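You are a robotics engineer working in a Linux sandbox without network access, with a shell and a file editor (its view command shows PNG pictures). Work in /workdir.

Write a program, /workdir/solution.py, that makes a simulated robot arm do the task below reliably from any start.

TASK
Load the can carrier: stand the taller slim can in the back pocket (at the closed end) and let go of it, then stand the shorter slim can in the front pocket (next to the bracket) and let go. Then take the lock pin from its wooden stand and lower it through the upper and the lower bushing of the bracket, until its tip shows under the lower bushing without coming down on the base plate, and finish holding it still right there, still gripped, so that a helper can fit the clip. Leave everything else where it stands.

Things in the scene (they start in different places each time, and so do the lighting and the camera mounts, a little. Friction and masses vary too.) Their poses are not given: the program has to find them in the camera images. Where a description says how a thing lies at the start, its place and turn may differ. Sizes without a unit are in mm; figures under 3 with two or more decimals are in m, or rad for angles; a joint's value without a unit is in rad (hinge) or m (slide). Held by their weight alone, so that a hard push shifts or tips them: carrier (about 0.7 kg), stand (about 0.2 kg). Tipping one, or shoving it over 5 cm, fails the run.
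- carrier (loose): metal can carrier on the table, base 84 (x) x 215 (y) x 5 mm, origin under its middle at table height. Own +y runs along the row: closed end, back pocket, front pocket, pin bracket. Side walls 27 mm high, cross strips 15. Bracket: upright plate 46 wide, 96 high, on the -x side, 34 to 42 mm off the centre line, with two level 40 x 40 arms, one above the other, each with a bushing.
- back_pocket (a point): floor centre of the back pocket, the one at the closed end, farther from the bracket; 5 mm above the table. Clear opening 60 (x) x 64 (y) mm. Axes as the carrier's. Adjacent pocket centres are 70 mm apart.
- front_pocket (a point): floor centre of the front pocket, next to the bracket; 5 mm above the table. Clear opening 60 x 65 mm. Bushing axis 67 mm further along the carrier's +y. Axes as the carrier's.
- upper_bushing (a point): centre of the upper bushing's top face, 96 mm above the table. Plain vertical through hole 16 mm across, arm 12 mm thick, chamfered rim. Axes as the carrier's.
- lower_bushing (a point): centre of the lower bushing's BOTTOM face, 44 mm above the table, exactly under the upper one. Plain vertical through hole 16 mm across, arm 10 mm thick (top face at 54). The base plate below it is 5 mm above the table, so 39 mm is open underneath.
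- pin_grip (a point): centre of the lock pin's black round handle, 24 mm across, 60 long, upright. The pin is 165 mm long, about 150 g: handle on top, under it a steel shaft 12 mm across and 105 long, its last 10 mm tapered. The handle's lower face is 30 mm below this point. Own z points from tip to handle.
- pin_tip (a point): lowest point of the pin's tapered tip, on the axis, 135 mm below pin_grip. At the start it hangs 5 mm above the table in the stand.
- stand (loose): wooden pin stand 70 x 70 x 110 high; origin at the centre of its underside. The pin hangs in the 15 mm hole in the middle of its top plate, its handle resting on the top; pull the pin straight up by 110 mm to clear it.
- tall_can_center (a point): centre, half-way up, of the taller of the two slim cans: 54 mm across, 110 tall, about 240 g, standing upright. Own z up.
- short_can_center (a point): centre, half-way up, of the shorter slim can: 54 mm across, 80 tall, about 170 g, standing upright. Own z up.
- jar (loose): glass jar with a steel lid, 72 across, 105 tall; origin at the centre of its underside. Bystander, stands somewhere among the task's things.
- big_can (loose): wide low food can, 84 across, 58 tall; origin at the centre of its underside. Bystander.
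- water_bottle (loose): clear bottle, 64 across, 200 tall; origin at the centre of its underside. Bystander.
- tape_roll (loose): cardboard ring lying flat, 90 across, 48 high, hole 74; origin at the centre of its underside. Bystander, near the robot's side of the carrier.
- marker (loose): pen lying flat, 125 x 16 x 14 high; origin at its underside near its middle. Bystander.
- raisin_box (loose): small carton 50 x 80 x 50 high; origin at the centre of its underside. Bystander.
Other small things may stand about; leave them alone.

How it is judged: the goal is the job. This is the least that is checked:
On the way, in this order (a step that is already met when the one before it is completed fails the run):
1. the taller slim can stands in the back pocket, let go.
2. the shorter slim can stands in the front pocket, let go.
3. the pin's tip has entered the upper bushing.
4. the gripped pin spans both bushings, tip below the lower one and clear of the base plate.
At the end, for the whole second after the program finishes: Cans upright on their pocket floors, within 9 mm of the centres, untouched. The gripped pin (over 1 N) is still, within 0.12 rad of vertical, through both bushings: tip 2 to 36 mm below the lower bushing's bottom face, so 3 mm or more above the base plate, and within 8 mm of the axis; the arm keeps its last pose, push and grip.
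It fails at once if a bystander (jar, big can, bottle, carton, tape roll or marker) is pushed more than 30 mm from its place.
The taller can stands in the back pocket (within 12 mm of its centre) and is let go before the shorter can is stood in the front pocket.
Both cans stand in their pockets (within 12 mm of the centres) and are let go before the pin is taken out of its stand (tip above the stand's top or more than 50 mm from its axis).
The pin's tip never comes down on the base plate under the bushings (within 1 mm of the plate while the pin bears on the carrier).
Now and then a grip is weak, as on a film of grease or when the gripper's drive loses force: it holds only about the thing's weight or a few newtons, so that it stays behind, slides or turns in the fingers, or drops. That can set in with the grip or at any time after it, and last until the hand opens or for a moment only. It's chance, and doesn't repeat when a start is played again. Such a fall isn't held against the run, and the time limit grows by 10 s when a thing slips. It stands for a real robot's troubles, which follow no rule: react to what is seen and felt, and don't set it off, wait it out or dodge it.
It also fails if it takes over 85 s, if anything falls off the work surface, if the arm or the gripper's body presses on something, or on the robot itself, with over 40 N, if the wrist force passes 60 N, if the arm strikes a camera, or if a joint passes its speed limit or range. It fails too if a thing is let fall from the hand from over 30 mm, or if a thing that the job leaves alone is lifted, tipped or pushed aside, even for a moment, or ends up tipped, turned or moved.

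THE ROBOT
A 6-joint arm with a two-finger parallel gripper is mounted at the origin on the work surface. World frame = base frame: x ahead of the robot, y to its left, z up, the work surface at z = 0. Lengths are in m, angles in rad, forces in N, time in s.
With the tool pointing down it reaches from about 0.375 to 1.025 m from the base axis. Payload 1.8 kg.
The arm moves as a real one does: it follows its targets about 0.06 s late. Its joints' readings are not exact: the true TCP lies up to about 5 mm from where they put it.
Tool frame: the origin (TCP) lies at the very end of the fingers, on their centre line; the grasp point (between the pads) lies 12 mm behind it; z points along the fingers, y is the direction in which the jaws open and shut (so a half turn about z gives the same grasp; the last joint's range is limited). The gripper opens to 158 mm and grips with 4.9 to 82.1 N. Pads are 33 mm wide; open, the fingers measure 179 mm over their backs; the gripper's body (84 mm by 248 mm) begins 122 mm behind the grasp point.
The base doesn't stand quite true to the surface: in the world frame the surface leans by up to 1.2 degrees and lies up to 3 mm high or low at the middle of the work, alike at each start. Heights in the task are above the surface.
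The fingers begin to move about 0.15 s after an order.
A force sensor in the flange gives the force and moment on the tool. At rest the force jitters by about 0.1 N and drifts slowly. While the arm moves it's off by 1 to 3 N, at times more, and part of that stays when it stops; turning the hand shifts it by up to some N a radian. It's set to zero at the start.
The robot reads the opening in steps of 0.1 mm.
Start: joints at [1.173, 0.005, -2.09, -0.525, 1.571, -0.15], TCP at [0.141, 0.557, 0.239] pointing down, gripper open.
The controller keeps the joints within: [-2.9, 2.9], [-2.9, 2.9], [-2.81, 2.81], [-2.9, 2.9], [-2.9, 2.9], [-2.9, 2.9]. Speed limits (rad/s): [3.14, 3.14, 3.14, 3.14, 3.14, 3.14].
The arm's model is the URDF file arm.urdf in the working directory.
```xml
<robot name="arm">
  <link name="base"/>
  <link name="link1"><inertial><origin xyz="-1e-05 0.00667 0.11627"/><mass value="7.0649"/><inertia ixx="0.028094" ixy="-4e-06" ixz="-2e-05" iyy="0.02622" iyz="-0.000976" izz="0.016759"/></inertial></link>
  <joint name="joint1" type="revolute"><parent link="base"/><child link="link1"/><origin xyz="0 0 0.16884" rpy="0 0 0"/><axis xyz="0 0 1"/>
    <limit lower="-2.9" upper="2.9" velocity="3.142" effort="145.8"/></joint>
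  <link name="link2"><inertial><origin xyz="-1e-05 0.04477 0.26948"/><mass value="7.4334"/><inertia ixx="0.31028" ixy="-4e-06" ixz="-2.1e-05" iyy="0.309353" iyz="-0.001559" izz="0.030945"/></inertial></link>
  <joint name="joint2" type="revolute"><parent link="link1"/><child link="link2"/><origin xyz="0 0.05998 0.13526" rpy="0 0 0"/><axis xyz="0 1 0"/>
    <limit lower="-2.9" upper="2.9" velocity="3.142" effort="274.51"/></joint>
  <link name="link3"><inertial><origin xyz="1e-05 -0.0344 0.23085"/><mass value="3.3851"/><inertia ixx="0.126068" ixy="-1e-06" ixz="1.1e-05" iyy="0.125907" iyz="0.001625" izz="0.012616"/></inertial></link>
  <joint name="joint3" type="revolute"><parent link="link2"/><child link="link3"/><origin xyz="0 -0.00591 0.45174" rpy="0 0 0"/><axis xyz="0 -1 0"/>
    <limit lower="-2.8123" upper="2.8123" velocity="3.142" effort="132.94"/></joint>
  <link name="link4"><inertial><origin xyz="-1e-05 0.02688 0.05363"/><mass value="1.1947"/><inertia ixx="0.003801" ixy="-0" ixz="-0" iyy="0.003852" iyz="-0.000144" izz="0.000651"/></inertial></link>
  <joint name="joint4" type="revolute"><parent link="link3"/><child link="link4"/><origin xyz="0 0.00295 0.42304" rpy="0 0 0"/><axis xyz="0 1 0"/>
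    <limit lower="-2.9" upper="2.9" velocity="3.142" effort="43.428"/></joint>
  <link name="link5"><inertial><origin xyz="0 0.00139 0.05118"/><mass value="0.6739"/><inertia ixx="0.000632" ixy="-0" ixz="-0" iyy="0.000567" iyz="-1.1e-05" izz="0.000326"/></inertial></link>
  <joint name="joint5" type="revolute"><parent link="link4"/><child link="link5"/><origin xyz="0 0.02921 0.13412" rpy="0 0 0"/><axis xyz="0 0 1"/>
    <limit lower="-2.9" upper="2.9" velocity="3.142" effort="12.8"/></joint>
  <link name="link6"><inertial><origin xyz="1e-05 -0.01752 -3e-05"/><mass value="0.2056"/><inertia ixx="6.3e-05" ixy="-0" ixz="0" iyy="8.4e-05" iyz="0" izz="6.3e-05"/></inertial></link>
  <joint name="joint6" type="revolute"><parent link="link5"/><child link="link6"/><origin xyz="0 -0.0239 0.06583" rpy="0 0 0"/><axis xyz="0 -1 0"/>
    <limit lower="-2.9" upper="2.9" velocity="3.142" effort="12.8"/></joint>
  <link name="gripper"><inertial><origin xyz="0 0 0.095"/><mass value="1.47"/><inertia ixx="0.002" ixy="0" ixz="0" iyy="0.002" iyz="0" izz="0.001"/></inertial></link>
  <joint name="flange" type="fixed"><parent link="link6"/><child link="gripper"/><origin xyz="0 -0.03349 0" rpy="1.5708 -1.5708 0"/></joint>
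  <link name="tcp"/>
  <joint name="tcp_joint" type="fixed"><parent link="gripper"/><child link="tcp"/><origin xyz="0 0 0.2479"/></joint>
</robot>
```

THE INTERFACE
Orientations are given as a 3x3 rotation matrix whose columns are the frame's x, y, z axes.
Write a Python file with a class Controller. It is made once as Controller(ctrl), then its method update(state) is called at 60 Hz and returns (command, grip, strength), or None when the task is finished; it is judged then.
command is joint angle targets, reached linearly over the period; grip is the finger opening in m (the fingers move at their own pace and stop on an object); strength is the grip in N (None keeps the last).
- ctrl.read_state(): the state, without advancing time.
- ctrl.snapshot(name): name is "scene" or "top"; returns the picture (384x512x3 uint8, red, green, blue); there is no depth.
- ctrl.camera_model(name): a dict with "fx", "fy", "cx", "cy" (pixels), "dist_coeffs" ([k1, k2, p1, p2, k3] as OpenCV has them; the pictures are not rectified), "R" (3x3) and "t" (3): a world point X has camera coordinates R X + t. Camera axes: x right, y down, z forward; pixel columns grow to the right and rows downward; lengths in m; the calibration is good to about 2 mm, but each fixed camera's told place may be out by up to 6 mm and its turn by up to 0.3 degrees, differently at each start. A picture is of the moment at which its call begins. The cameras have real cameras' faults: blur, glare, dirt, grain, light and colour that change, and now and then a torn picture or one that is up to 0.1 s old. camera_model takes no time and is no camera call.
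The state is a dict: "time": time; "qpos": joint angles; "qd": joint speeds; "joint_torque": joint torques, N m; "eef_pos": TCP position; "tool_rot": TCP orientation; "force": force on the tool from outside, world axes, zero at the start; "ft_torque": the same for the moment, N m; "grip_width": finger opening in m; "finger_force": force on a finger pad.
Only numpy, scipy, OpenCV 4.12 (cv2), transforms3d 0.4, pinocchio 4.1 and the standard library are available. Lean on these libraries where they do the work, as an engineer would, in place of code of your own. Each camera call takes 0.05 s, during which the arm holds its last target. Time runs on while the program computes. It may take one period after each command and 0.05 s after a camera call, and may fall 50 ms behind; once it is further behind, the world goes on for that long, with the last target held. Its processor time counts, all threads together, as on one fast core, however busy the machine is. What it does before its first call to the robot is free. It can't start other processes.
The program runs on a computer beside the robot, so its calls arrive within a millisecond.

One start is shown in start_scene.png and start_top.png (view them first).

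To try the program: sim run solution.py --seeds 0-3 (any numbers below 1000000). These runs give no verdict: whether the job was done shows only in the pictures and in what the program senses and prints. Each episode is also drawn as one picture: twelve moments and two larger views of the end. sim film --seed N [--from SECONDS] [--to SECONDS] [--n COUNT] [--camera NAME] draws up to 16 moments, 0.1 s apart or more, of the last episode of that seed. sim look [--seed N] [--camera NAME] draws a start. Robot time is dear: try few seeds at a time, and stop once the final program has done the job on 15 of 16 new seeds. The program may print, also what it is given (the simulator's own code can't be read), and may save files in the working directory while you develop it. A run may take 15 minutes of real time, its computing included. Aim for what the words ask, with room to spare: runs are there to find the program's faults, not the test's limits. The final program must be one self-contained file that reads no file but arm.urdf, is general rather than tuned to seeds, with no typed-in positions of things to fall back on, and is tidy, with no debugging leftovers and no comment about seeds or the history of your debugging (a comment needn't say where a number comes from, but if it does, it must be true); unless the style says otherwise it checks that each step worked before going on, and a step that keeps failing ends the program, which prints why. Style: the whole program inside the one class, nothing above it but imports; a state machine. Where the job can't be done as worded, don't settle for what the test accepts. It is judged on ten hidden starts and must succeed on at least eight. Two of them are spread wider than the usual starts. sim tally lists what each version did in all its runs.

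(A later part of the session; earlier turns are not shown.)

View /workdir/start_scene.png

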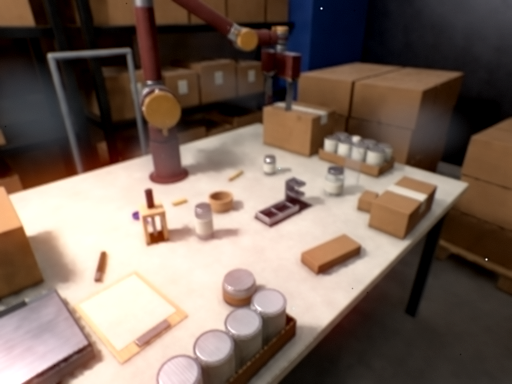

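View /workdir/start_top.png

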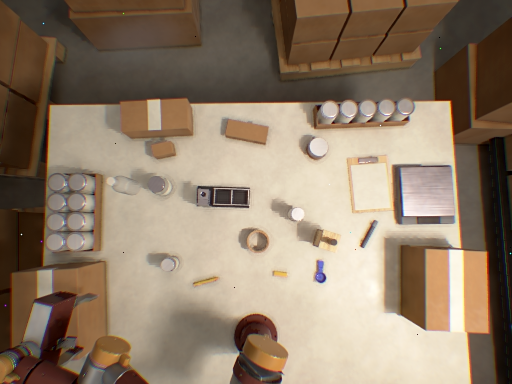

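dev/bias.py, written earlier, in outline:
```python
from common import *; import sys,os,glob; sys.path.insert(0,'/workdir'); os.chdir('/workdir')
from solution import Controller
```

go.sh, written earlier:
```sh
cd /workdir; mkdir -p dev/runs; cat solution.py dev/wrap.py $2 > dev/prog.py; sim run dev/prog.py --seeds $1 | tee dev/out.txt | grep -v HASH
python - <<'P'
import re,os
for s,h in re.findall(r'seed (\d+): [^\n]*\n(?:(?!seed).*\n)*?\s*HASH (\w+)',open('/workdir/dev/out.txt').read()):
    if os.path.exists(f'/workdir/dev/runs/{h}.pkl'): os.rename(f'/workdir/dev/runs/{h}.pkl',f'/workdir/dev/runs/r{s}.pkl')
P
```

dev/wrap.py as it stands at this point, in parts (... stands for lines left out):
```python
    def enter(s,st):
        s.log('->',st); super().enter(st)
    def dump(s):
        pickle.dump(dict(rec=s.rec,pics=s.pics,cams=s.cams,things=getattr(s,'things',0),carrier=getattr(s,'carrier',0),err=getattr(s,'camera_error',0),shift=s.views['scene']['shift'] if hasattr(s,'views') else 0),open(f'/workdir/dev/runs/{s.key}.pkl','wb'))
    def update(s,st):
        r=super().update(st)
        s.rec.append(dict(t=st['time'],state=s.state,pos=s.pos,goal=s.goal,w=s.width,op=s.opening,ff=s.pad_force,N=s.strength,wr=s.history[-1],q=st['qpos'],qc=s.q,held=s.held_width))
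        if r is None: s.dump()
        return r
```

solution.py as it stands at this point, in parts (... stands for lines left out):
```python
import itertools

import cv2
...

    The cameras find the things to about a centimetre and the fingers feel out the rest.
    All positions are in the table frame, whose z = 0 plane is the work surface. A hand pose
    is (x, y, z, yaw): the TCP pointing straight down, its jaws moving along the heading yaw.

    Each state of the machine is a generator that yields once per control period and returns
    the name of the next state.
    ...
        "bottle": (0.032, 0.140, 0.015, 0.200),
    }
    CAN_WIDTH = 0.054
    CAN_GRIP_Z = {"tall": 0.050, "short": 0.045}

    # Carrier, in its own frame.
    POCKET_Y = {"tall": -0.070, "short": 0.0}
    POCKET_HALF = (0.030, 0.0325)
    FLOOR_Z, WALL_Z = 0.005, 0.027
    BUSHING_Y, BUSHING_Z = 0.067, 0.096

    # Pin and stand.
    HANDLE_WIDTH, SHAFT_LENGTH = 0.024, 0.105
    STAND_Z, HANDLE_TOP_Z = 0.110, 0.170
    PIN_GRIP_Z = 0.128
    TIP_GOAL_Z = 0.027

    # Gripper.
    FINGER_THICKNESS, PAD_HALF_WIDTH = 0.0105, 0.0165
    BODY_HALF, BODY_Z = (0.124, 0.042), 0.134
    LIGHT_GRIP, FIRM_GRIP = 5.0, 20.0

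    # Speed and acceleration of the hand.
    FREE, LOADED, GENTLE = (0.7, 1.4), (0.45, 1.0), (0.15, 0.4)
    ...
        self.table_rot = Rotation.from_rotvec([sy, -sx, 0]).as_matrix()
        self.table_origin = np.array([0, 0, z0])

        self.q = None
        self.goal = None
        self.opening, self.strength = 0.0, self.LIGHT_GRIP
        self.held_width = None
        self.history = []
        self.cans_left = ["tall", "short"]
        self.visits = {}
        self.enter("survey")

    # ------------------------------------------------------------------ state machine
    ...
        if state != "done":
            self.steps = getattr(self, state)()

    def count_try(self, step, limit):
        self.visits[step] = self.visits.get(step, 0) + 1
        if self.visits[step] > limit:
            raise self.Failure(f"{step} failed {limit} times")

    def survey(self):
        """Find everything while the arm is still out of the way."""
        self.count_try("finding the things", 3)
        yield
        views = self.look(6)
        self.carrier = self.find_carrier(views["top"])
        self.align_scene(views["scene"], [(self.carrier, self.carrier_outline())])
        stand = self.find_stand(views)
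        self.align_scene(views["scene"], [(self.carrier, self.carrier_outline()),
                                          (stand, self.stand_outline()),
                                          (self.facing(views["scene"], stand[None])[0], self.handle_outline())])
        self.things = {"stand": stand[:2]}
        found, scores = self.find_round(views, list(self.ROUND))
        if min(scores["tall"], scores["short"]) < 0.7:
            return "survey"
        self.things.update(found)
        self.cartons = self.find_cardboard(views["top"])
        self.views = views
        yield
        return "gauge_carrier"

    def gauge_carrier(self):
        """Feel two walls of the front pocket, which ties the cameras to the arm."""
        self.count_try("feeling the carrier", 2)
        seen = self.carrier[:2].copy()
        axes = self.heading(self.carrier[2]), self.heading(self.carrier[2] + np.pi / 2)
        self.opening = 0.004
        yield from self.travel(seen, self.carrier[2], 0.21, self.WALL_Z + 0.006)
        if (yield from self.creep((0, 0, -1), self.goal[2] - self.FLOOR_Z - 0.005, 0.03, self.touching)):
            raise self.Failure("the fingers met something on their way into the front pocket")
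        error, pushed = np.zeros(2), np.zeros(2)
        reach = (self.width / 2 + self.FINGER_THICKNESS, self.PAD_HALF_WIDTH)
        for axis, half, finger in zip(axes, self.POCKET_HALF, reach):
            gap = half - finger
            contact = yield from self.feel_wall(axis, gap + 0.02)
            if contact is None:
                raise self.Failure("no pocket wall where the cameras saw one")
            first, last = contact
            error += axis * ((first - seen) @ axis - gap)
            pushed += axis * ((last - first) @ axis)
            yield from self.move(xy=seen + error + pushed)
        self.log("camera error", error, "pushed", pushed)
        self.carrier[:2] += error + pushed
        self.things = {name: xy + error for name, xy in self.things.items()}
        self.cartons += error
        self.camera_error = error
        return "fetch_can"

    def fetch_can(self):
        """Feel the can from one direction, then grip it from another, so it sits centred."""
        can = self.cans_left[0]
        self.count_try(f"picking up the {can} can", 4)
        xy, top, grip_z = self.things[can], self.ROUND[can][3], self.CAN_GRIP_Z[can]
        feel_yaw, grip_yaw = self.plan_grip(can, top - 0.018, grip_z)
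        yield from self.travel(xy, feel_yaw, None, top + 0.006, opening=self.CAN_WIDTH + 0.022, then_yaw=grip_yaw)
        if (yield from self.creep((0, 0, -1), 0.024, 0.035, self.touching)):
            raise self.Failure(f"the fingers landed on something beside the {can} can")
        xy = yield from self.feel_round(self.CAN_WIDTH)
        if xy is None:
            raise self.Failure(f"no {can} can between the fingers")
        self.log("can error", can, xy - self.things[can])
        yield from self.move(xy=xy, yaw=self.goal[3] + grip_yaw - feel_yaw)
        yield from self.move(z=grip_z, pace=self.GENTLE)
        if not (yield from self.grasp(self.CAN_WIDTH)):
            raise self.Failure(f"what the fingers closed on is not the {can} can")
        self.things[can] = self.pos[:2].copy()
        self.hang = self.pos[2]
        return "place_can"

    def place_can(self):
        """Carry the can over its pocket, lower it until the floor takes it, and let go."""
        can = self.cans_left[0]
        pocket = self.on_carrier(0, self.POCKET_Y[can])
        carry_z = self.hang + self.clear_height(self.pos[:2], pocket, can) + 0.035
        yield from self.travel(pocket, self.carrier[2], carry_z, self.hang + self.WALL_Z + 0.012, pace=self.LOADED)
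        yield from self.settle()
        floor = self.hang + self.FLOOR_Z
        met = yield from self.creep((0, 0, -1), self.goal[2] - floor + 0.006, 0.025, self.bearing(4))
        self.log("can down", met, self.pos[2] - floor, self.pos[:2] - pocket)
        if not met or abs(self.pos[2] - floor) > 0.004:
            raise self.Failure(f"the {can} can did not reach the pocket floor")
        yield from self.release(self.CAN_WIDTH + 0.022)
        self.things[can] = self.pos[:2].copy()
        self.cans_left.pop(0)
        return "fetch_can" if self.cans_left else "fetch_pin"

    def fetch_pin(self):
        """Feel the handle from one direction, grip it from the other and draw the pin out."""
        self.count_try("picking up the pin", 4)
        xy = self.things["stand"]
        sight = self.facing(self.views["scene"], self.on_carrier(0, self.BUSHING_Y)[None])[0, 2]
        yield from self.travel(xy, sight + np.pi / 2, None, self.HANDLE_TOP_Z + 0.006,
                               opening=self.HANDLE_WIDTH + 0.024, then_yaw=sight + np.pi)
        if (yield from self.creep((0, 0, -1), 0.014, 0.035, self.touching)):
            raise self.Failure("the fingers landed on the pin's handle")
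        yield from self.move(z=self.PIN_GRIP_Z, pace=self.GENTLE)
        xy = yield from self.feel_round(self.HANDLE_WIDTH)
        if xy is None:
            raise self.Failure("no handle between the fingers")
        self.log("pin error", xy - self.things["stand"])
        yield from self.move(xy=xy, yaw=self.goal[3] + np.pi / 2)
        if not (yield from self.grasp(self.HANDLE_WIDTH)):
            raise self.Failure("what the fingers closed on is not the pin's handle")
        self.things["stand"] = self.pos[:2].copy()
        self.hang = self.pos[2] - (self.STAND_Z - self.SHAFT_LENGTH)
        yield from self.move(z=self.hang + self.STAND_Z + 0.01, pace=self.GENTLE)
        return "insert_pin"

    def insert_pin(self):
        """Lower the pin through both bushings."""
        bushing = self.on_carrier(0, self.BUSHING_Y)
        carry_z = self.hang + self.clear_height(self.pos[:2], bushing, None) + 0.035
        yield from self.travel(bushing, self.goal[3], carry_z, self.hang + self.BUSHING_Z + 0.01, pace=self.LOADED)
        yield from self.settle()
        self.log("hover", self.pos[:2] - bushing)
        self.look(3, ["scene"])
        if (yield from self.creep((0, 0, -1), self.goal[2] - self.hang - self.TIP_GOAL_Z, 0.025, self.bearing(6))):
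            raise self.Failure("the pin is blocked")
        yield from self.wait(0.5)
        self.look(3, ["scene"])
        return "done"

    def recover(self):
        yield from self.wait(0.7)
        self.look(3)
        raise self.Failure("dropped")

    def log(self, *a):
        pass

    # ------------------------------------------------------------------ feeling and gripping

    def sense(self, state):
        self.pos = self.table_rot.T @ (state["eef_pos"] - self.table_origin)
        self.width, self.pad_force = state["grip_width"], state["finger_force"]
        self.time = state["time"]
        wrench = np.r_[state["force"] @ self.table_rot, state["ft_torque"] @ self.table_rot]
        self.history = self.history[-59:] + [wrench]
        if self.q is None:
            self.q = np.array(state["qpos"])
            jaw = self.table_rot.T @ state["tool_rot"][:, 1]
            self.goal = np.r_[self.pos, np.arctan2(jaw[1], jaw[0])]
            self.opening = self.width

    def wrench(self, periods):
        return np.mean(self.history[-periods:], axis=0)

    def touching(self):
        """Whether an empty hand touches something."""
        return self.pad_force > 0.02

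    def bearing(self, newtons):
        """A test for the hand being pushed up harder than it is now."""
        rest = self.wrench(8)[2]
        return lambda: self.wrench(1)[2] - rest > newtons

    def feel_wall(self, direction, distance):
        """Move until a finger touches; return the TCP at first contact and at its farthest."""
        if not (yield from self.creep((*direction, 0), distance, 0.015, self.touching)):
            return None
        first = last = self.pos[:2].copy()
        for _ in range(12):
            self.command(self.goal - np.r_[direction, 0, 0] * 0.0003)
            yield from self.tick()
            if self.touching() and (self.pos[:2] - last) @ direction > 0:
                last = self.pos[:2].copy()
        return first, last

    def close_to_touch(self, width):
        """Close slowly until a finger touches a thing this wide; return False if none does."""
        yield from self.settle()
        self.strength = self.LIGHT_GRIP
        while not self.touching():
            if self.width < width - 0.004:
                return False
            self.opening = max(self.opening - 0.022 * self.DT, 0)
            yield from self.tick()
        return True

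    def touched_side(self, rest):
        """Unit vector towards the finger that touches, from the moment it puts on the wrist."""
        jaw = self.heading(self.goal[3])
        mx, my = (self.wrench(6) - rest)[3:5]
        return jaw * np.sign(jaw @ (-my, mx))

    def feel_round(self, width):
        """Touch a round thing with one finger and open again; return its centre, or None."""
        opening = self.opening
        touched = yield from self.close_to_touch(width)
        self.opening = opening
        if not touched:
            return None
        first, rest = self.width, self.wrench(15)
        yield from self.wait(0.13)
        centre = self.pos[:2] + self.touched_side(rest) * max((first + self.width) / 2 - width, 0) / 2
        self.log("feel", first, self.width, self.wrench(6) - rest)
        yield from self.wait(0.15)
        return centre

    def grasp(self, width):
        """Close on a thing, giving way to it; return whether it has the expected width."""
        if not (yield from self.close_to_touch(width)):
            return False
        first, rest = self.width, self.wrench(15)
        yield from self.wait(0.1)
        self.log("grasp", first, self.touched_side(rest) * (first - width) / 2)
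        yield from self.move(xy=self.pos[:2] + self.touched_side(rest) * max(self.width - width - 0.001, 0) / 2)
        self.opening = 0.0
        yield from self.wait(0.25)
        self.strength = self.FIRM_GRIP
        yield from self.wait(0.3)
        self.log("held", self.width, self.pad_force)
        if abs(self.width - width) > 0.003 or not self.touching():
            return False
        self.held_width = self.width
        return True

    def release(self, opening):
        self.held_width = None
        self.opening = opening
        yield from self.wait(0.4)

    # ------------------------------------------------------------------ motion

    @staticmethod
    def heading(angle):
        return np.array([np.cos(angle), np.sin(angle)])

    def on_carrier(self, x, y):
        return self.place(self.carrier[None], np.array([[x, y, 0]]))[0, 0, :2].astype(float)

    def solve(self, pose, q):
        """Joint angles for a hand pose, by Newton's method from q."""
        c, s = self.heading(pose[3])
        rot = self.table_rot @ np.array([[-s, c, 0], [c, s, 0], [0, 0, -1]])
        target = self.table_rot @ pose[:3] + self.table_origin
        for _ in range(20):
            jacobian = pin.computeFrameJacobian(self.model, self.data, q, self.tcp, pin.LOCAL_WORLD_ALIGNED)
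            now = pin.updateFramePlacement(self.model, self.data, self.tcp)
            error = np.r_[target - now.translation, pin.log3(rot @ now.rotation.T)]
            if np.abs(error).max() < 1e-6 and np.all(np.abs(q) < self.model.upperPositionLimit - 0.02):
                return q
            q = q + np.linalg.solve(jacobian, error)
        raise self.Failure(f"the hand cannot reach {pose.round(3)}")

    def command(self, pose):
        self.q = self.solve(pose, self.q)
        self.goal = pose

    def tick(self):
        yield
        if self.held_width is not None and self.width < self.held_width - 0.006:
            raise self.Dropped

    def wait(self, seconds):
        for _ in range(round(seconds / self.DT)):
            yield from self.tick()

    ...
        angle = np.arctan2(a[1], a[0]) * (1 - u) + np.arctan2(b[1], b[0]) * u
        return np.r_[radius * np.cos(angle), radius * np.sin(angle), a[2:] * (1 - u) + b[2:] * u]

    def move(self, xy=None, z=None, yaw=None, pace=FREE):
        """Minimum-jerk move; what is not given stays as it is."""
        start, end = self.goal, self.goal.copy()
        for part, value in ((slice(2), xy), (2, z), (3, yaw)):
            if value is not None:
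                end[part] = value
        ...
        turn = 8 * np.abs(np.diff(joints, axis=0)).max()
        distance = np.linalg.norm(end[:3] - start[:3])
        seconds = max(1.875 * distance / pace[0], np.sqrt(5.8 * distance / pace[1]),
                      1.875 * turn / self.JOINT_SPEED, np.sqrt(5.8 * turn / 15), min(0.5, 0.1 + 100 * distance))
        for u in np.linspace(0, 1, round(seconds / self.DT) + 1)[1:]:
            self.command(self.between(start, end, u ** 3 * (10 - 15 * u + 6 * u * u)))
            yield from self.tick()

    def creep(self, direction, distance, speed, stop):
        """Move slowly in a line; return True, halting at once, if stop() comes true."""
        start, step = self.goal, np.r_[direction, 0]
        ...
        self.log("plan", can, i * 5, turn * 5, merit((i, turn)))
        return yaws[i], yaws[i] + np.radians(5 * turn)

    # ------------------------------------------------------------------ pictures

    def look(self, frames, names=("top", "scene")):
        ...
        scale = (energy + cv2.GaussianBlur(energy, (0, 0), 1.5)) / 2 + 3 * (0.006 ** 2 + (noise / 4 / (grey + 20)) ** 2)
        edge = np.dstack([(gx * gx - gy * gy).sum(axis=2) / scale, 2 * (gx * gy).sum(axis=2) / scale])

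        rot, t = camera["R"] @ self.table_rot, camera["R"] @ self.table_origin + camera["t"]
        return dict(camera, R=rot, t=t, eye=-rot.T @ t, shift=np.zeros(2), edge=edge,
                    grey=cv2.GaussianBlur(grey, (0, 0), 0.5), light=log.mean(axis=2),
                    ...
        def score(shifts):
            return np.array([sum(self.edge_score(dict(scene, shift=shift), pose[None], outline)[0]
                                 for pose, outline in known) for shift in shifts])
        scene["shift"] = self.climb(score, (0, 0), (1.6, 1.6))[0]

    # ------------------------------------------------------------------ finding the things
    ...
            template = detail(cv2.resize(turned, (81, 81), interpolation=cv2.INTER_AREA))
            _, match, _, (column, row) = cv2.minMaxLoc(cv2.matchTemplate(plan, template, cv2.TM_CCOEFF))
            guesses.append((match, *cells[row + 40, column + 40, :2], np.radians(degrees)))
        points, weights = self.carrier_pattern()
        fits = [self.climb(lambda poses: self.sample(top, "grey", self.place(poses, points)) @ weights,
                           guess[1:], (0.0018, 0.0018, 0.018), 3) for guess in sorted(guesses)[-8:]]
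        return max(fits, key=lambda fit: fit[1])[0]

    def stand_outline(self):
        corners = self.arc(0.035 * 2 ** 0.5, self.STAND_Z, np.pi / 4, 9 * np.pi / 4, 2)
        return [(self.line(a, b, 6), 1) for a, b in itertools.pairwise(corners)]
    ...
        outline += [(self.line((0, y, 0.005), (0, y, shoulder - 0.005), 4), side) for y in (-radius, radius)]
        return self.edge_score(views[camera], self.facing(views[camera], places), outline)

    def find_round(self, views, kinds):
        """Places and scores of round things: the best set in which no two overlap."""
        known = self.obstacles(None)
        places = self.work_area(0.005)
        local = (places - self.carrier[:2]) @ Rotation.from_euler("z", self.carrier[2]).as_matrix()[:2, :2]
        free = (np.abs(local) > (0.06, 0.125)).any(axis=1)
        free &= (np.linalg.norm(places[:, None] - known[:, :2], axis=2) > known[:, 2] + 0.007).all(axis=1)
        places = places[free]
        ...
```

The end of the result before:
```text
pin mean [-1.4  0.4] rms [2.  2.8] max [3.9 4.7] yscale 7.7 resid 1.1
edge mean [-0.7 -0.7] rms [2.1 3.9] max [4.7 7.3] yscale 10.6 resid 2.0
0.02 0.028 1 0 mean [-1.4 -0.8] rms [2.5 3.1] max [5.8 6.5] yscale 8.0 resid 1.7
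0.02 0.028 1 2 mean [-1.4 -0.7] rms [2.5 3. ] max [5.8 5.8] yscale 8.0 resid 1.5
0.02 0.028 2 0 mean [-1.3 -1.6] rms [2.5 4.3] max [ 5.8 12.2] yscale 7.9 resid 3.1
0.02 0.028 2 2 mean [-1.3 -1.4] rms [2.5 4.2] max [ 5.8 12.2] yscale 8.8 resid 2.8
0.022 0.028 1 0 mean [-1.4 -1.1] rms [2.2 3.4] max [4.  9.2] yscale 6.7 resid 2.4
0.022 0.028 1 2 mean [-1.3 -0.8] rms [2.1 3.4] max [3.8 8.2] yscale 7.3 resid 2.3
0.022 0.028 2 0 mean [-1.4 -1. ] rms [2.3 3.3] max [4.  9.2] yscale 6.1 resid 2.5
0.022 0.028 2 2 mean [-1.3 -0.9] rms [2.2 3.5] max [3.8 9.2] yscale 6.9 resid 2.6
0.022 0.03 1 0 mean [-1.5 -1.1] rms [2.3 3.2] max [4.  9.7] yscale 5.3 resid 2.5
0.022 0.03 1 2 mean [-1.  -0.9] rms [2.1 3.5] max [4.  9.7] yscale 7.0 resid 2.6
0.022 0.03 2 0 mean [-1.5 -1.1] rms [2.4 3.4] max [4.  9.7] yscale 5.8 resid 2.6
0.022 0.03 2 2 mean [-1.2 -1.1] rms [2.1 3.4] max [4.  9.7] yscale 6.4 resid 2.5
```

```bash
cd /workdir/dev; cat > sc.py <<'E'
from bias import *
from multiprocessing import Pool
def run(a):
    i,k=a; d=load(i); c=Controller(None); d['top_m']['fx']*=k; d['top_m']['fy']*=k
    class C:
        it={n:iter(d[n]*9) for n in('top','scene')}
        def camera_model(s,n): return d[n+'_m']
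        def snapshot(s,n): return next(s.it[n])
    c.ctrl=C(); o=c.find_round; out={}
    def fr(*a): r=o(*a); out.update(r[1]); return r
    c.find_round=fr; c.log=lambda *a: out.update(m=a[1])
    for _ in c.survey(): pass
    V=c.views
    return [np.mean([out[k] for k in c.ROUND]),out['m'],np.mean([c.round_score(V,'scene',k,c.things[k][None])[0] for k in c.ROUND])]
with Pool(4) as p:
  for k in (1.005,1,.995,.99,.985): r=np.array(p.map(run,[(i,k) for i in range(32)])); print(k,r.mean(0),r.min(0))
for f in sorted(glob.glob('dev/runs/r*.pkl')):
    R=pickle.load(open(f,'rb'))['rec']; M=np.array([r['wr'] for r in R[-200:]]); print(f,(M[-20:].mean(0)-M[:20].mean(0)).round(2),np.ptp(M[:,3:5],axis=0).round(2))
E
export OMP_NUM_THREADS=1 OPENBLAS_NUM_THREADS=1; python sc.py
```

```text
1.005 [1.5999 0.5693 0.6124] [1.3971 0.0629 0.4551]
1 [1.6136 0.5834 0.6436] [1.4311 0.1116 0.525 ]
0.995 [1.6207 0.5854 0.6532] [1.4488 0.1675 0.5429]
0.99 [1.6184 0.5854 0.6398] [1.4515 0.1703 0.5256]
0.985 [1.6073 0.58   0.6016] [1.4573 0.1537 0.4504]
dev/runs/r0.pkl [-0.01  0.12 -0.07  0.   -0.    0.  ] [0.1  0.15]
dev/runs/r1.pkl [-0.1   0.38 -0.22 -0.    0.    0.  ] [0.06 0.13]
dev/runs/r2.pkl [-0.29 -0.2  -0.25  0.01  0.01 -0.  ] [0.07 0.12]
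dev/runs/r3.pkl [ 0.03  0.03 -0.12  0.    0.    0.  ] [0.1  0.15]
dev/runs/r4.pkl [ 0.2   0.08  0.04 -0.    0.   -0.  ] [0.06 0.11]
dev/runs/r5.pkl [-0.02 -0.14  0.29 -0.01  0.02  0.  ] [0.05 0.13]
dev/runs/r6.pkl [0.01 0.02 0.   0.   0.   0.  ] [0.06 0.13]
dev/runs/r7.pkl [ 0.29  0.35 -0.42 -0.   -0.   -0.  ] [0.06 0.15]
dev/runs/r8.pkl [ 0.23  0.08 -0.65 -0.   -0.   -0.  ] [0.07 0.12]
```

```bash
cd /workdir; python - <<'E'
s=open('solution.py').read()
def between(a,b,new):
    global s
    i=s.index(a); j=s.index(b,i); s=s[:i]+new+s[j:]
def rep(a,b):
    global s
    assert s.count(a)==1,(a,s.count(a)); s=s.replace(a,b)
rep('''is (x, y, z, yaw): the TCP pointing straight down, its jaws moving along the heading yaw.
''','''is (x, y, z, yaw, pitch): the TCP points down with its jaws along the heading yaw, and is
    then tipped by pitch about that heading.
''')
rep('''-0.0183)
''','''-0.0183)
    # True over stated focal length, measured by comparing seen and felt places.
    FOCAL_SCALE = {"top": 0.993, "scene": 1.0}
''')
rep('{"tall": 0.050, "short": 0.045}','{"tall": 0.062, "short": 0.044}')
rep('''    POCKET_HALF = (0.030, 0.0325)
    FLOOR_Z, WALL_Z = 0.005, 0.027''','''    POCKET_HALF = {"tall": (0.030, 0.032), "short": (0.030, 0.0325)}
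    FLOOR_Z, STRIP_Z, WALL_Z = 0.005, 0.015, 0.027''')
rep("PIN_GRIP_Z = 0.128","PIN_GRIP_Z = 0.131")
rep("FIRM_GRIP = 5.0, 20.0\n","FIRM_GRIP = 5.0, 30.0\n    FINGER_MARGIN = 0.012\n    # How far a thing can slide down before the fingers lose it.\n    SLIDE_ROOM = 0.048\n")
between("        self.q = None\n","        self.enter(\"survey\")",'''        self.q = self.goal = self.home = None
        self.last_step = np.zeros(5)
        self.opening, self.strength = 0.0, self.LIGHT_GRIP
        self.history = []

        self.camera_error, self.scene_shift = np.zeros(2), np.zeros(2)
        self.first_views = self.carrier = self.cardboard = None
        self.things = {}
        self.cans_left = ["tall", "short"]
        self.pin_home = "stand"
        self.held_width = None
        self.hang = 0.0  # from the TCP down to the lowest point of the held thing
        self.tries = collections.Counter()
''')
rep("import itertools","import collections\nimport itertools")
between("    def count_try","    def log(",'''    def count_try(self, step, limit):
        """Return how often this step was tried before; give up after limit tries."""
        if self.tries[step] == limit:
            raise self.Failure(f"{step} failed {limit} times")
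        self.tries[step] += 1
        return self.tries[step] - 1

    def survey(self):
        """Find everything while the arm is still out of the way."""
        earlier = self.count_try("finding the cans", 3)
        yield
        views = self.first_views = {name: self.look(name, 6 + 4 * earlier) for name in ("top", "scene")}
        self.carrier = self.find_carrier(views["top"])
        known = [(self.carrier, self.carrier_outline())]
        self.align_scene(views["scene"], known)
        stand = self.find_stand(views)
        known += [(stand, self.stand_outline()), (self.facing(views["scene"], stand[None])[0], self.handle_outline())]
        self.align_scene(views["scene"], known)
        self.things = {"stand": stand[:2]}
        found, scores = self.find_round(views, list(self.ROUND), in_carrier=False)
        if min(scores["tall"], scores["short"]) < 0.7:
            return "survey"
        self.things.update(found)
        self.cardboard = self.find_cardboard(views["top"])
        yield
        return "gauge_carrier"

    def gauge_carrier(self):
        """Feel two walls of a pocket, which ties the cameras to the arm."""
        nudge = (0, 0.009, -0.009)[self.count_try("feeling the carrier", 3)]
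        z, self.opening = self.FLOOR_Z + 0.005, 0.004

        def body_room(choice):
            centre, yaw = self.on_carrier(0, self.POCKET_Y[choice[0]]), self.carrier[2] + choice[1] * np.pi / 2
            return min(self.room(self.obstacles(), centre, [yaw], self.BODY_HALF, z + self.BODY_Z)[0], 0.03)

        pocket, turned = max([("short", 0), ("tall", 0), ("tall", 1)], key=body_room)
        seen = self.on_carrier(0, self.POCKET_Y[pocket])
        yield from self.travel(self.on_carrier(0, self.POCKET_Y[pocket] + nudge),
                               self.carrier[2] + turned * np.pi / 2, self.WALL_Z + 0.006, over=0.21)
        if (yield from self.lower(z, self.touching)):
            return "gauge_carrier"
        reach = np.roll((self.width / 2 + self.FINGER_THICKNESS, self.PAD_HALF_WIDTH), turned)
        error, pushed = np.zeros(2), np.zeros(2)
        for i, gap in enumerate(self.POCKET_HALF[pocket] - reach):
            axis = self.heading(self.carrier[2] + i * np.pi / 2)
            start = self.goal[:2]
            contact = yield from self.feel_wall(axis, gap + 0.02)
            if contact is None:
                raise self.Failure("there is no pocket wall where the cameras saw one")
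            first, last = contact
            error += axis * ((first - seen) @ axis - gap)
            pushed += axis * ((last - first) @ axis)
            yield from self.move(xy=start + axis * ((last - start) @ axis - gap))
        self.log("camera error", error, "pushed", pushed, pocket, turned)
        self.camera_error = error
        self.carrier[:2] += error + pushed
        self.cardboard += error
        self.things = {name: xy + error for name, xy in self.things.items()}
        return "fetch_can"

    def fetch_can(self):
        """Feel the can from one direction, then grip it from another, so that it sits centred."""
        can = self.cans_left[0]
        self.count_try(f"picking up the {can} can", 5)
        top, grip_z = self.ROUND[can][3], self.CAN_GRIP_Z[can]
        opening = self.CAN_WIDTH + 2 * self.FINGER_MARGIN + 0.012 * self.tries[f"reaching round the {can} can"]
        yaw, turn = self.plan_grip(can, opening, top - 0.018, grip_z)
        yield from self.travel(self.things[can], yaw, top + 0.008, opening=opening, turn=turn)
        if (yield from self.lower(top - 0.018, self.touching)):
            self.count_try(f"reaching round the {can} can", 2)
            return "fetch_can"
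        centre = yield from self.feel_round(self.CAN_WIDTH)
        if centre is None:
            if can == "short" or self.tries["finding a dropped can"]:
                return "find_can_again"
            self.swap_labels("tall", "short")
            return "fetch_can"
        self.log("can error", can, centre - self.things[can])
        yield from self.move(xy=centre, yaw=self.goal[3] + turn)
        yield from self.move(z=grip_z, pace=self.GENTLE)
        if not (yield from self.grasp(self.CAN_WIDTH)):
            if self.width > self.CAN_WIDTH + 0.006:
                self.swap_labels(can, "jar")
            yield from self.release(opening + 0.008)
            return "fetch_can"
        self.things[can], self.hang = self.pos[:2], self.pos[2]
        return "place_can"

    def place_can(self):
        """Carry the can over its pocket, lower it until the floor takes it, and let go."""
        can = self.cans_left[0]
        pocket = self.on_carrier(0, self.POCKET_Y[can])
        over = self.clear_height(pocket, can) + self.hang + self.SLIDE_ROOM
        yield from self.travel(pocket, self.carrier[2], self.hang + self.SLIDE_ROOM, over=over, pace=self.LOADED)
        yield from self.settle()
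        height = yield from self.set_down()
        self.log("can down", height, self.pos[:2] - pocket)

        # Stopping at a rim's height means that the can is on that rim, or has slid that far.
        nudges = []
        if abs(height - self.STRIP_Z) < 0.003:
            nudges = [(0, -0.005), (0, 0.005)]
        elif abs(height - self.WALL_Z) < 0.003:
            nudges = [(-0.003, 0.002), (0.003, 0.002)]
        if nudges:
            for x, y in nudges + [(0, 0)]:
                yield from self.move(z=self.goal[2] + 0.004, pace=self.GENTLE)
                yield from self.move(xy=self.on_carrier(x, self.POCKET_Y[can] + y), pace=self.GENTLE)
                yield from self.settle()
                if (yield from self.set_down()) < height - 0.005:
                    height = self.pos[2] - self.hang
                    break
        yield from self.release(self.CAN_WIDTH + 2 * self.FINGER_MARGIN)
        if abs(height - self.FLOOR_Z) > 0.004:
            return "find_can_again"
        return self.can_stands(self.pos[:2])

    def can_stands(self, xy):
        self.things[self.cans_left.pop(0)] = xy
        return "fetch_can" if self.cans_left else "fetch_pin"

    def recover(self):
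        """Come to rest after the held thing has left the fingers."""
        for share in np.linspace(1, 0, 15)[:, None] * self.last_step:
            self.command(self.goal + share)
            yield
        if self.cans_left:
            return "find_can_again"
        for name, xy in (("stand", self.things["stand"]), ("bushing", self.on_carrier(0, self.BUSHING_Y))):
            if np.linalg.norm(self.pos[:2] - xy) < 0.02:
                self.pin_home = name
                return "fetch_pin"
        raise self.Failure("the pin fell on the way and no longer stands upright")

    def find_can_again(self):
        """Move the arm out of the picture and see where the can in hand has ended up."""
        can = self.cans_left[0]
        self.count_try("finding a dropped can", 4)
        yield from self.travel(self.home[:2], self.home[3], self.home[2], over=self.home[2] + 0.01)
        views = {name: self.look(name, 5) for name in ("top", "scene")}
        carrier = self.fit_carrier(views["top"], self.carrier, 0.003)[0]
        self.log("carrier moved", carrier - self.carrier)
        if np.abs((carrier - self.carrier) * (1, 1, 0.1)).max() > 0.0025:
            self.carrier = carrier
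        found, scores = self.find_round(views, [can], in_carrier=True)
        self.log("found", found[can], scores[can], found[can] - self.on_carrier(0, self.POCKET_Y[can]))
        yield
        if scores[can] < 0.95:
            self.count_try(f"seeing the {can} can stand upright", 1)
            return "find_can_again"
        if np.linalg.norm(found[can] - self.on_carrier(0, self.POCKET_Y[can])) < 0.008:
            return self.can_stands(found[can])
        self.things[can] = found[can]
        return "fetch_can"

    def fetch_pin(self):
        """Feel the handle from one direction, grip it from the other and lift the pin."""
        self.count_try("picking up the pin", 4)
        bushing = self.on_carrier(0, self.BUSHING_Y)
        xy = self.things["stand"] if self.pin_home == "stand" else bushing
        opening = self.HANDLE_WIDTH + 2 * self.FINGER_MARGIN + 0.012 * self.tries["reaching round the pin"]
        # Jaws along the scene camera's line of sight let it see the pin slide or turn in them.
        sight = self.facing(self.first_views["scene"], bushing[None])[0, 2]
        yield from self.travel(xy, sight - np.pi / 2, self.HANDLE_TOP_Z + 0.008, opening=opening, turn=np.pi / 2)
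        if (yield from self.lower(self.HANDLE_TOP_Z - 0.02, self.touching)):
            self.count_try("reaching round the pin", 2)
            return "fetch_pin"
        centre = yield from self.feel_round(self.HANDLE_WIDTH)
        if centre is None:
            raise self.Failure(f"the pin's handle is not above the {self.pin_home}")
        self.log("pin error", centre - xy)
        yield from self.move(xy=centre, z=self.PIN_GRIP_Z, yaw=self.goal[3] + np.pi / 2)
        if not (yield from self.grasp(self.HANDLE_WIDTH)):
            yield from self.release(opening)
            return "fetch_pin"
        self.hang = self.gripped_hang = self.pos[2] - (self.STAND_Z - self.SHAFT_LENGTH)
        if self.pin_home == "bushing":
            yield from self.move(xy=bushing, z=self.hang + self.TIP_GOAL_Z, pace=self.GENTLE)
            return "confirm_pin"
        self.things["stand"] = self.pos[:2]
        yield from self.move(z=self.hang + self.STAND_Z + self.SLIDE_ROOM, pace=self.GENTLE)
        return "carry_pin"

    def carry_pin(self):
        """Bring the tip to just above the upper bushing."""
        bushing = self.on_carrier(0, self.BUSHING_Y)
        over = self.clear_height(bushing, "pin") + self.hang + self.SLIDE_ROOM
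        yield from self.travel(bushing, self.goal[3], self.hang + self.BUSHING_Z + self.SLIDE_ROOM,
                               over=over, pace=self.LOADED)
        yield from self.settle()
        if (yield from self.lower(self.hang + self.BUSHING_Z + 0.012, self.bearing())):
            yield from self.move(z=self.goal[2] + 0.012, pace=self.GENTLE)
        return "insert_pin"

    def insert_pin(self):
        """See how the pin sits in the hand, then lower it through both bushings."""
        earlier = self.count_try("getting the pin into the bushings", 8)
        yield from self.wait(0.1)
        view = self.look("scene", 3)
        slide, pitch = self.see_pin(view)
        self.log("pin seen", slide, pitch)
        self.allow_for(slide)
        if abs(pitch) > 0.025:
            yield from self.move(z=self.hang + self.BUSHING_Z + 0.012, pace=self.GENTLE)
            yield from self.move(pitch=self.goal[4] - pitch, pace=self.GENTLE)
        if earlier > 1:
            nudge = 0.006 * self.heading(earlier * np.pi / 3)
            yield from self.move(xy=self.on_carrier(0, self.BUSHING_Y) + nudge, pace=self.GENTLE)
        yield from self.settle()
        if (yield from self.lower(self.hang + self.TIP_GOAL_Z, self.bearing(5))):
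            self.log("blocked", self.pos[2] - self.hang)
            yield from self.move(z=self.hang + self.BUSHING_Z + 0.012, pace=self.GENTLE)
            return "insert_pin"
        return "confirm_pin"

    def confirm_pin(self):
        """Check that the pin has kept its height in the hand, and hold it still."""
        self.count_try("holding the pin at its height", 5)
        yield from self.wait(0.4)
        slide, _ = self.see_pin(self.look("scene", 3))
        self.log("pin seen", slide)
        yield from self.tick()
        if not self.allow_for(slide):
            if self.pad_force < 1:
                return "confirm_pin"
            return "done"
        if slide > 0:
            yield from self.move(z=self.hang + self.TIP_GOAL_Z, pace=self.GENTLE)
        elif (yield from self.lower(self.hang + self.TIP_GOAL_Z, self.bearing(5))):
            raise self.Failure("the pin is stuck in the bushings")
        return "confirm_pin"

    def allow_for(self, slide):
        """Take note of a seen slide of the pin; return whether it is large enough to matter."""
        # The bound keeps the tip off the base plate even if the picture misleads.
        hang = self.gripped_hang + max(slide, -0.012)
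        matters = abs(hang - self.hang) > 0.007
        if matters:
            self.hang = hang
        return matters

    def swap_labels(self, a, b):
        """Two things were taken for each other; their lids stay where the top camera saw them."""
        self.count_try("telling the cans and the jar apart", 2)
        eye = self.first_views["top"]["eye"]
        ratio = (eye[2] - self.ROUND[a][3]) / (eye[2] - self.ROUND[b][3])
        self.things[a], self.things[b] = (eye[:2] + (self.things[b] - eye[:2]) * ratio,
                                          eye[:2] + (self.things[a] - eye[:2]) / ratio)

''')
rep("        if slide > 0:\n","        if self.hang + self.TIP_GOAL_Z > self.goal[2]:\n")
rep("        self.hang = 0.0  # from the TCP down to the lowest point of the held thing\n","        # From the TCP down to the lowest point of the held thing: now, and when it was gripped.\n        self.hang = self.gripped_hang = 0.0\n")
rep("self.goal = np.r_[self.pos, np.arctan2(jaw[1], jaw[0])]","self.goal = self.home = np.r_[self.pos, np.arctan2(jaw[1], jaw[0]), 0]")
between("    def bearing(","    def close_to_touch",'''    def bearing(self, newtons=2.8):
        """A test for the hand being pushed up harder than it is now."""
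        rest = self.wrench(10)[2]
        return lambda: self.wrench(2)[2] - rest > newtons

    def set_down(self):
        """Lower the held can until something bears it; return the height of its underside."""
        yield from self.lower(self.hang + self.FLOOR_Z - 0.009, self.bearing())
        return self.pos[2] - self.hang

    def feel_wall(self, direction, distance):
        """Move until a finger touches; return the TCP at first contact and at its farthest."""
        step = np.r_[direction, 0, 0, 0]
        if not (yield from self.creep(step, distance, 0.015, self.touching)):
            return None
        first = last = self.pos[:2]
        for _ in range(12):
            self.command(self.goal - 0.0003 * step)
            yield from self.tick()
            if self.touching() and (self.pos[:2] - last) @ direction > 0:
                last = self.pos[:2]
        return first, last

''')
rep("        rot = self.table_rot @ np.array([[-s, c, 0], [c, s, 0], [0, 0, -1]])\n","        rot = self.table_rot @ np.array([[-s, c, 0], [c, s, 0], [0, 0, -1]]) @ pin.exp3(np.array([0, pose[4], 0]))\n")
rep("        self.goal = pose\n","        self.last_step, self.goal = pose - self.goal, pose\n")
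rep("        yield\n        if self.held_width is not None and self.width < self.held_width - 0.006:\n            raise self.Dropped\n","        yield\n        if self.held_width is not None and self.width < self.held_width - 0.006:\n            raise self.Dropped\n        self.last_step = np.zeros(5)\n")
rep("def move(self, xy=None, z=None, yaw=None, pace=FREE)","def move(self, xy=None, z=None, yaw=None, pitch=None, pace=FREE)")
rep("(2, z), (3, yaw))","(2, z), (3, yaw), (4, pitch))")
rep("min(0.5, 0.1 + 100 * distance))","min(0.5, 0.1 + 100 * distance + 10 * turn))")
between("    def creep(","    # ------------------------------------------------------------------ pictures",'''    def creep(self, step, distance, speed, stop):
        """Move slowly along a unit step; return True, halting at once, if stop() comes true."""
        start, gone, now, ramp = self.goal, 0.0, 0.0, speed / 0.2
        while gone < distance:
            now = min(now + ramp * self.DT, speed, np.sqrt(2 * ramp * (distance - gone)))
            gone = min(gone + now * self.DT, distance)
            self.command(start + step * gone)
            yield from self.tick()
            if stop():
                self.command(self.goal + step * ((self.pos - self.goal[:3]) @ step[:3]))
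                return True
        for _ in range(5):
            yield from self.tick()
            if stop():
                return True
        return False

    def lower(self, z, stop):
        return (yield from self.creep(np.array([0, 0, -1, 0, 0]), self.goal[2] - z, 0.032, stop))

    def travel(self, xy, yaw, z, over=None, pace=FREE, opening=None, turn=0.0):
        """Go up to the height over, across and down, leaving the wrist room for a later turn."""
        if over is None:
            over = max(self.clear_height(xy) + 0.025, z)
        neutral = np.arctan2(xy[1], xy[0]) - np.pi / 2
        same_grips = [y for y in yaw + np.pi * np.arange(-4, 5) if max(abs(y - neutral), abs(y + turn - neutral)) < 2.6]
        if over > self.goal[2]:
            yield from self.move(z=over, pace=pace)
        if opening is not None:
            self.opening = opening
        yield from self.move(xy, over, min(same_grips, key=lambda y: abs(y - self.goal[3])), 0.0, pace)
        yield from self.move(z=z, pace=pace)

    # ------------------------------------------------------------------ keeping clear

    def obstacles(self, *ignore):
        """Rows of x, y, radius, height: upright cylinders round the known things."""
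        bushing = self.on_carrier(0, self.BUSHING_Y)
        rows = [(*self.on_carrier(-0.011, self.BUSHING_Y), 0.038, self.BUSHING_Z)]
        for name, xy in self.things.items():
            if name == "stand":
                rows.append((*xy, 0.048, self.STAND_Z))
                if "pin" not in ignore:
                    rows.append((*(xy if self.pin_home == "stand" else bushing), 0.012, self.HANDLE_TOP_Z))
            elif name not in ignore:
                radius, shoulder, lid, top = self.ROUND[name]
                rows += [(*xy, radius, min(shoulder + 0.03, top)), (*xy, lid, top)]
        return np.array(rows)

    def clear_height(self, xy, *ignore):
        """Height of the tallest thing near the hand's way to xy."""
        rows = self.obstacles(*ignore)
        way = np.array([self.between(self.goal[:2], xy, u) for u in np.linspace(0, 1, 40)])
        gap = np.linalg.norm(way[:, None] - rows[:, :2], axis=2).min(axis=0) - rows[:, 2]
        return rows[gap < 0.065, 3].max(initial=0.06)

    @staticmethod
    def room(rows, xy, yaws, half, bottom):
        """For each yaw, the gap between the obstacles and a block of the hand above xy."""
        rows = rows[rows[:, 3] > bottom - 0.008]
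        dx, dy = (rows[:, :2] - xy).T
        c, s = np.cos(yaws)[:, None], np.sin(yaws)[:, None]
        along, across = np.abs(dx * c + dy * s) - half[0], np.abs(dy * c - dx * s) - half[1]
        return (np.hypot(np.maximum(along, 0), np.maximum(across, 0)) - rows[:, 2]).min(axis=1, initial=1.0)

    def plan_grip(self, can, opening, feel_z, grip_z):
        """A jaw heading and a turn from it, as near a quarter turn as the can's neighbours allow."""
        xy, step = self.things[can], np.radians(5)
        cardboard = self.cardboard[np.linalg.norm(self.cardboard - xy, axis=1) > 0.04]
        rows = np.r_[self.obstacles(can), np.c_[cardboard, np.tile((0.003, 0.05), (len(cardboard), 1))]]
        yaws = step * np.arange(36)
        fingers = (opening / 2 + self.FINGER_THICKNESS, self.PAD_HALF_WIDTH + 0.003)
        high, low = (np.minimum(self.room(rows, xy, yaws, fingers, z),
                                self.room(rows, xy, yaws, self.BODY_HALF, z + self.BODY_Z)) for z in (feel_z, grip_z))

        def merit(choice):
            first, turn = choice
            sweep = (first + np.sign(turn) * np.arange(abs(turn) + 1)) % len(yaws)
            least = min(high[sweep].min(), low[sweep[-1]])
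            return min(least, 0.012) + 0.1 * min(least, 0.03) + 0.005 * np.sin(step * abs(turn))

        first, turn = max(itertools.product(range(len(yaws)), range(-18, 19, 2)), key=merit)
        self.log("plan", can, first * 5, turn * 5, merit((first, turn)))
        return yaws[first], step * turn

''')
between("    def look(","        frames *=",'''    def look(self, name, count):
        """A camera in the table frame, with the layers worked out from several merged pictures."""
        frames = np.array([self.ctrl.snapshot(name) for _ in range(count)], np.float32)
''')
between('''        rot, t = camera["R"] @ self.table_rot''','''                    grey=cv2''','''        camera = self.ctrl.camera_model(name)
        rot = camera["R"] @ self.table_rot
        t = camera["R"] @ self.table_origin + camera["t"] - rot[:, :2] @ self.camera_error
        return dict(camera, fx=camera["fx"] * self.FOCAL_SCALE[name], fy=camera["fy"] * self.FOCAL_SCALE[name],
                    R=rot, t=t, eye=-rot.T @ t, shift=self.scene_shift * (name == "scene"), edge=edge,
''')
rep('''        scene["shift"] = self.climb(''','''        scene["shift"] = self.scene_shift = self.climb(''')
between('''        points, weights = self.carrier_pattern()''','''    def stand_outline''','''        return max((self.fit_carrier(top, guess[1:], 0.0018) for guess in sorted(guesses)[-8:]), key=lambda fit: fit[1])[0]

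    def fit_carrier(self, top, guess, step):
        points, weights = self.carrier_pattern()
        return self.climb(lambda poses: self.sample(top, "grey", self.place(poses, points)) @ weights,
                          guess, (step, step, 10 * step), 3)

''')
rep("def find_round(self, views, kinds):","def find_round(self, views, kinds, in_carrier):")
rep("known = self.obstacles(None)","known = self.obstacles(*kinds)")
rep("free = (np.abs(local) > (0.06, 0.125)).any(axis=1)","free = (np.abs(local) > (0.06, 0.125)).any(axis=1) | in_carrier")
s+='''
    def see_pin(self, scene):
        """How far the pin has slid down in the fingers, and by what pitch it has turned."""
        x, y, tcp_z = self.pos
        pose = self.facing(scene, self.pos[None])
        side = self.heading(pose[0, 2] + np.pi / 2)
        poses = pose + np.outer(np.arange(-0.008, 0.0081, 0.001), (*side, 0))
        handle_end = tcp_z - (self.gripped_hang - self.SHAFT_LENGTH)
        lowest = self.BUSHING_Z + 0.014

        # The shaft is a thin bar that leans about the grasp point.
        def shaft(lean):
            ends = np.array([handle_end - 0.02, max(handle_end - 0.09, lowest - 0.01)])
            return [(self.line(*np.c_[(0, 0), edge + lean * (tcp_z + 0.012 - ends), ends], 12), 1) for edge in (-0.0065, 0.0065)]

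        leans = np.arange(-0.2, 0.201, 0.01) if handle_end - lowest > 0.07 else np.zeros(1)
        scores = np.array([self.edge_score(scene, poses, shaft(lean)) for lean in leans])
        i, j = np.unravel_index(scores.argmax(), scores.shape)
        lean = leans[i] if scores.max() > 0.5 else 0.0
        self.log("shaft", scores.max(), leans[i], int(j) - 8)

        # The handle is dark over a greater width than the shaft, and was not there at the start.
        heights = np.arange(tcp_z - 0.004, max(tcp_z - 0.07, lowest), -0.001)
        across = np.add.outer(lean * (tcp_z + 0.012 - heights), (-0.019, -0.007, 0.007, 0.019))
        rows = np.c_[np.zeros(across.size), across.ravel(), heights.repeat(4)]
        points = self.place(poses[j][None] if scores.max() > 0.5 else pose, rows).reshape(-1, 4, 3)
        now = self.sample(scene, "grey", points) + 1
        before = self.sample(dict(scene, grey=self.first_views["scene"]["grey"]), "grey", points) + 1
        lightness = np.max([(g[:, 1] + g[:, 2]) / (g[:, 0] + g[:, 3]) for g in (now, now / before)], axis=0)
        end = heights[np.cumsum(np.clip(0.62 - lightness, -0.15, 0.15)).argmax()]
        self.log("rows", lightness[::4].round(2))
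        jaw_to_camera = np.sign(self.heading(self.goal[3]) @ self.heading(pose[0, 2]))
        return handle_end - end, np.arctan(lean) * jaw_to_camera
'''
s=s.replace("        x, y, tcp_z = self.pos\n","        tcp_z = self.pos[2]\n")
open('solution.py','w').write(s)
w=open('dev/wrap.py').read()
w=w.replace("s.views['scene']['shift'] if hasattr(s,'views') else 0","s.scene_shift").replace("s.time=0;","s.time=0;").replace("        r=super().update(st)\n","        r=super().update(st)\n        weak=s.held_width is not None and s.pad_force<.6*s.strength\n        if weak!=getattr(s,'wk',False): s.wk=weak; s.log('WEAK',bool(weak),s.pad_force,s.pos)\n")
open('dev/wrap.py','w').write(w)
E
bash dev/go.sh 9-12 2>&1 | grep -v -e '-> [fpsg]' -e feel -e margin -e held
```

```text
seed 9: ran (55.68 s, 1.23 s of it while the program computed)
  peaks (forces smoothed over 0.04 s; joint_speed as a share of its limit): {'wrist_N': 5.7, 'joint_speed': 0.73}
  printed:
    9.3 camera error [-0.0035, -0.0006] pushed [0.0003, 0.0002] short 0
    9.3 plan tall 60 -90 0.02
    14.6 can error tall [-0.0003, -0.0009]
    17.8 grasp 0.0587 [-0.0021, 0.0012]
    23.3 can down 0.0048 [0.0003, 0.0]
    23.7 plan short 0 -90 0.02
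    28.1 can error short [-0.0005, -0.0001]
    31.3 grasp 0.0561 [0.0, -0.0011]
    37.2 can down 0.0048 [0.0003, -0.0003]
    42.6 pin error [-0.0001, -0.0001]
    45.2 grasp 0.0268 [-0.0009, 0.0011]
    47.8 -> carry_pin
    50.8 -> insert_pin
    50.9 shaft 0.8466 -0.01 -4
    50.9 rows [0.45, 0.37, 0.34, 0.39, 0.56, 0.7, 0.78, 0.79, 0.81, 0.84, 0.86, 0.87, 0.9, 0.9, 0.89, 0.87, 0.85]
    50.9 pin seen 0.0 -0.01
    53.8 -> confirm_pin
    54.2 shaft 1.0012 0.0 -1
    54.2 rows [0.56, 0.46, 0.37, 0.4, 0.57, 0.74, 0.81, 0.8, 0.85, 0.85]
    54.2 pin seen -0.001
    54.4 -> done
seed 10: ran (57.99 s, 1.18 s of it while the program computed)
  peaks (forces smoothed over 0.04 s; joint_speed as a share of its limit): {'wrist_N': 5.82, 'joint_speed': 0.73}
  printed:
    10.0 camera error [0.0039, 0.0017] pushed [0.0004, -0.0] short 0
    10.0 plan tall 80 70 0.0197
    15.4 can error tall [-0.0005, -0.001]
    18.4 grasp 0.0554 [-0.0006, 0.0004]
    24.1 can down 0.0045 [0.0006, 0.0002]
    24.5 plan short 5 -70 0.0197
    29.2 can error short [-0.0, 0.0]
    32.0 grasp 0.0576 [0.0008, -0.0016]
    37.7 can down 0.0045 [0.0006, -0.0002]
    44.2 pin error [-0.0012, -0.0004]
    46.9 grasp 0.0298 [-0.0019, 0.0022]
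    49.7 -> carry_pin
    53.1 -> insert_pin
    53.2 shaft 1.1359 -0.01 2
    53.2 rows [0.27, 0.23, 0.29, 0.5, 0.71, 0.81, 0.83, 0.82, 0.82, 0.82, 0.82, 0.82, 0.82, 0.82, 0.81, 0.81, 0.82]
    53.2 pin seen -0.003 -0.01
    56.1 -> confirm_pin
    56.5 shaft 1.0435 0.0 1
    56.5 rows [0.34, 0.31, 0.37, 0.55, 0.72, 0.81, 0.83, 0.82, 0.81, 0.79]
    56.5 pin seen -0.004
    56.7 -> done
seed 11: ran (58.99 s, 1.19 s of it while the program computed)
  peaks (forces smoothed over 0.04 s; joint_speed as a share of its limit): {'wrist_N': 7.5, 'joint_speed': 0.73}
  printed:
    10.3 camera error [0.0114, 0.0024] pushed [0.0004, -0.0] short 0
    10.3 plan tall 30 90 0.02
    16.3 can error tall [0.0008, 0.0008]
    19.6 grasp 0.0543 [-0.0001, 0.0001]
    25.1 can down 0.0046 [0.0008, -0.0]
    25.5 plan short 0 -90 0.02
    30.0 can error short [-0.0032, -0.0]
    33.2 grasp 0.0543 [0.0, -0.0002]
    39.1 can down 0.0046 [0.0008, -0.0]
    44.2 pin error [-0.0029, -0.0028]
    46.8 grasp 0.0251 [0.0004, -0.0004]
    49.4 -> carry_pin
    53.5 -> insert_pin
    53.6 shaft 1.1572 -0.03 5
    53.6 rows [0.44, 0.38, 0.31, 0.31, 0.43, 0.63, 0.76, 0.82, 0.84, 0.85, 0.85, 0.85, 0.85, 0.86, 0.87, 0.88, 0.9]
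    53.6 pin seen 0.0019 -0.03
    57.1 -> confirm_pin
    57.5 shaft -0.0875 0.0 2
    57.5 rows [0.69, 0.57, 0.44, 0.38, 0.49, 0.64, 0.75, 0.82, 0.88, 0.93]
    57.5 pin seen 0.0019
    57.7 -> done
seed 12: ran (65.18 s, 1.33 s of it while the program computed)
  peaks (forces smoothed over 0.04 s; joint_speed as a share of its limit): {'wrist_N': 6.92, 'joint_speed': 0.73}
  printed:
    9.3 camera error [0.0026, -0.0019] pushed [0.0004, 0.0001] short 0
    9.3 plan tall 75 -90 0.02
    14.2 can error tall [-0.0003, 0.0006]
    17.6 grasp 0.0547 [-0.0003, 0.0001]
    22.9 can down 0.0047 [0.0003, 0.0001]
    23.2 plan short 95 -90 0.02
    28.1 can error short [0.0, -0.0016]
    31.2 grasp 0.0539 [-0.0, -0.0]
    37.8 can down 0.0044 [0.0005, -0.0001]
    43.3 pin error [0.0002, 0.0001]
    45.9 grasp 0.0246 [0.0002, -0.0002]
    48.5 -> carry_pin
    52.1 -> insert_pin
    52.2 shaft 0.6087 -0.06 6
    52.2 rows [0.88, 0.71, 0.55, 0.53, 0.66, 0.85, 0.96, 1.01, 0.98, 0.92, 0.9, 0.9, 0.91, 0.94, 0.96, 1.0, 1.06]
    52.2 pin seen -0.003 -0.0599
    53.6 blocked 0.0957
    54.1 -> insert_pin
    54.2 shaft 0.4993 0.01 5
    54.2 rows [0.87, 0.66, 0.49, 0.5, 0.64, 0.8, 0.93, 1.0, 0.98, 0.94, 0.92, 0.89, 0.88, 0.87, 0.87, 0.91, 0.95]
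    54.2 pin seen -0.002 0.0
    55.0 blocked 0.0958
    55.5 -> insert_pin
    55.6 shaft 0.4945 0.02 4
    55.6 rows [0.87, 0.67, 0.49, 0.48, 0.62, 0.78, 0.92, 0.98, 0.96, 0.93, 0.91, 0.89, 0.88, 0.87, 0.87, 0.91, 0.95]
    55.6 pin seen -0.001 0.0
    57.1 blocked 0.0958
    57.6 -> insert_pin
    57.8 shaft 0.5456 0.06 1
    57.8 rows [0.83, 0.65, 0.5, 0.5, 0.66, 0.86, 0.99, 1.05, 1.05, 0.99, 0.95, 0.92, 0.91, 0.91, 0.93, 0.94, 0.95]
    57.8 pin seen -0.002 0.0599
    62.1 -> confirm_pin
    62.5 shaft -0.3019 0.0 -8
    62.5 rows [0.93, 0.72, 0.58, 0.58, 0.72, 0.87, 0.93, 0.92, 0.91, 0.93]
    62.5 pin seen -0.017
    63.3 -> confirm_pin
    63.7 shaft 0.1513 0.0 8
    63.7 rows [0.79, 0.69, 0.62, 0.62, 0.69, 0.79, 0.9]
    63.7 pin seen -0.017
    63.8 -> done
seed 9 drawn, picture: /workdir/pics/film_64_9.png
seed 10 drawn, picture: /workdir/pics/film_64_10.png
seed 11 drawn, picture: /workdir/pics/film_64_11.png
seed 12 drawn, picture: /workdir/pics/film_64_12.png
4 run
```

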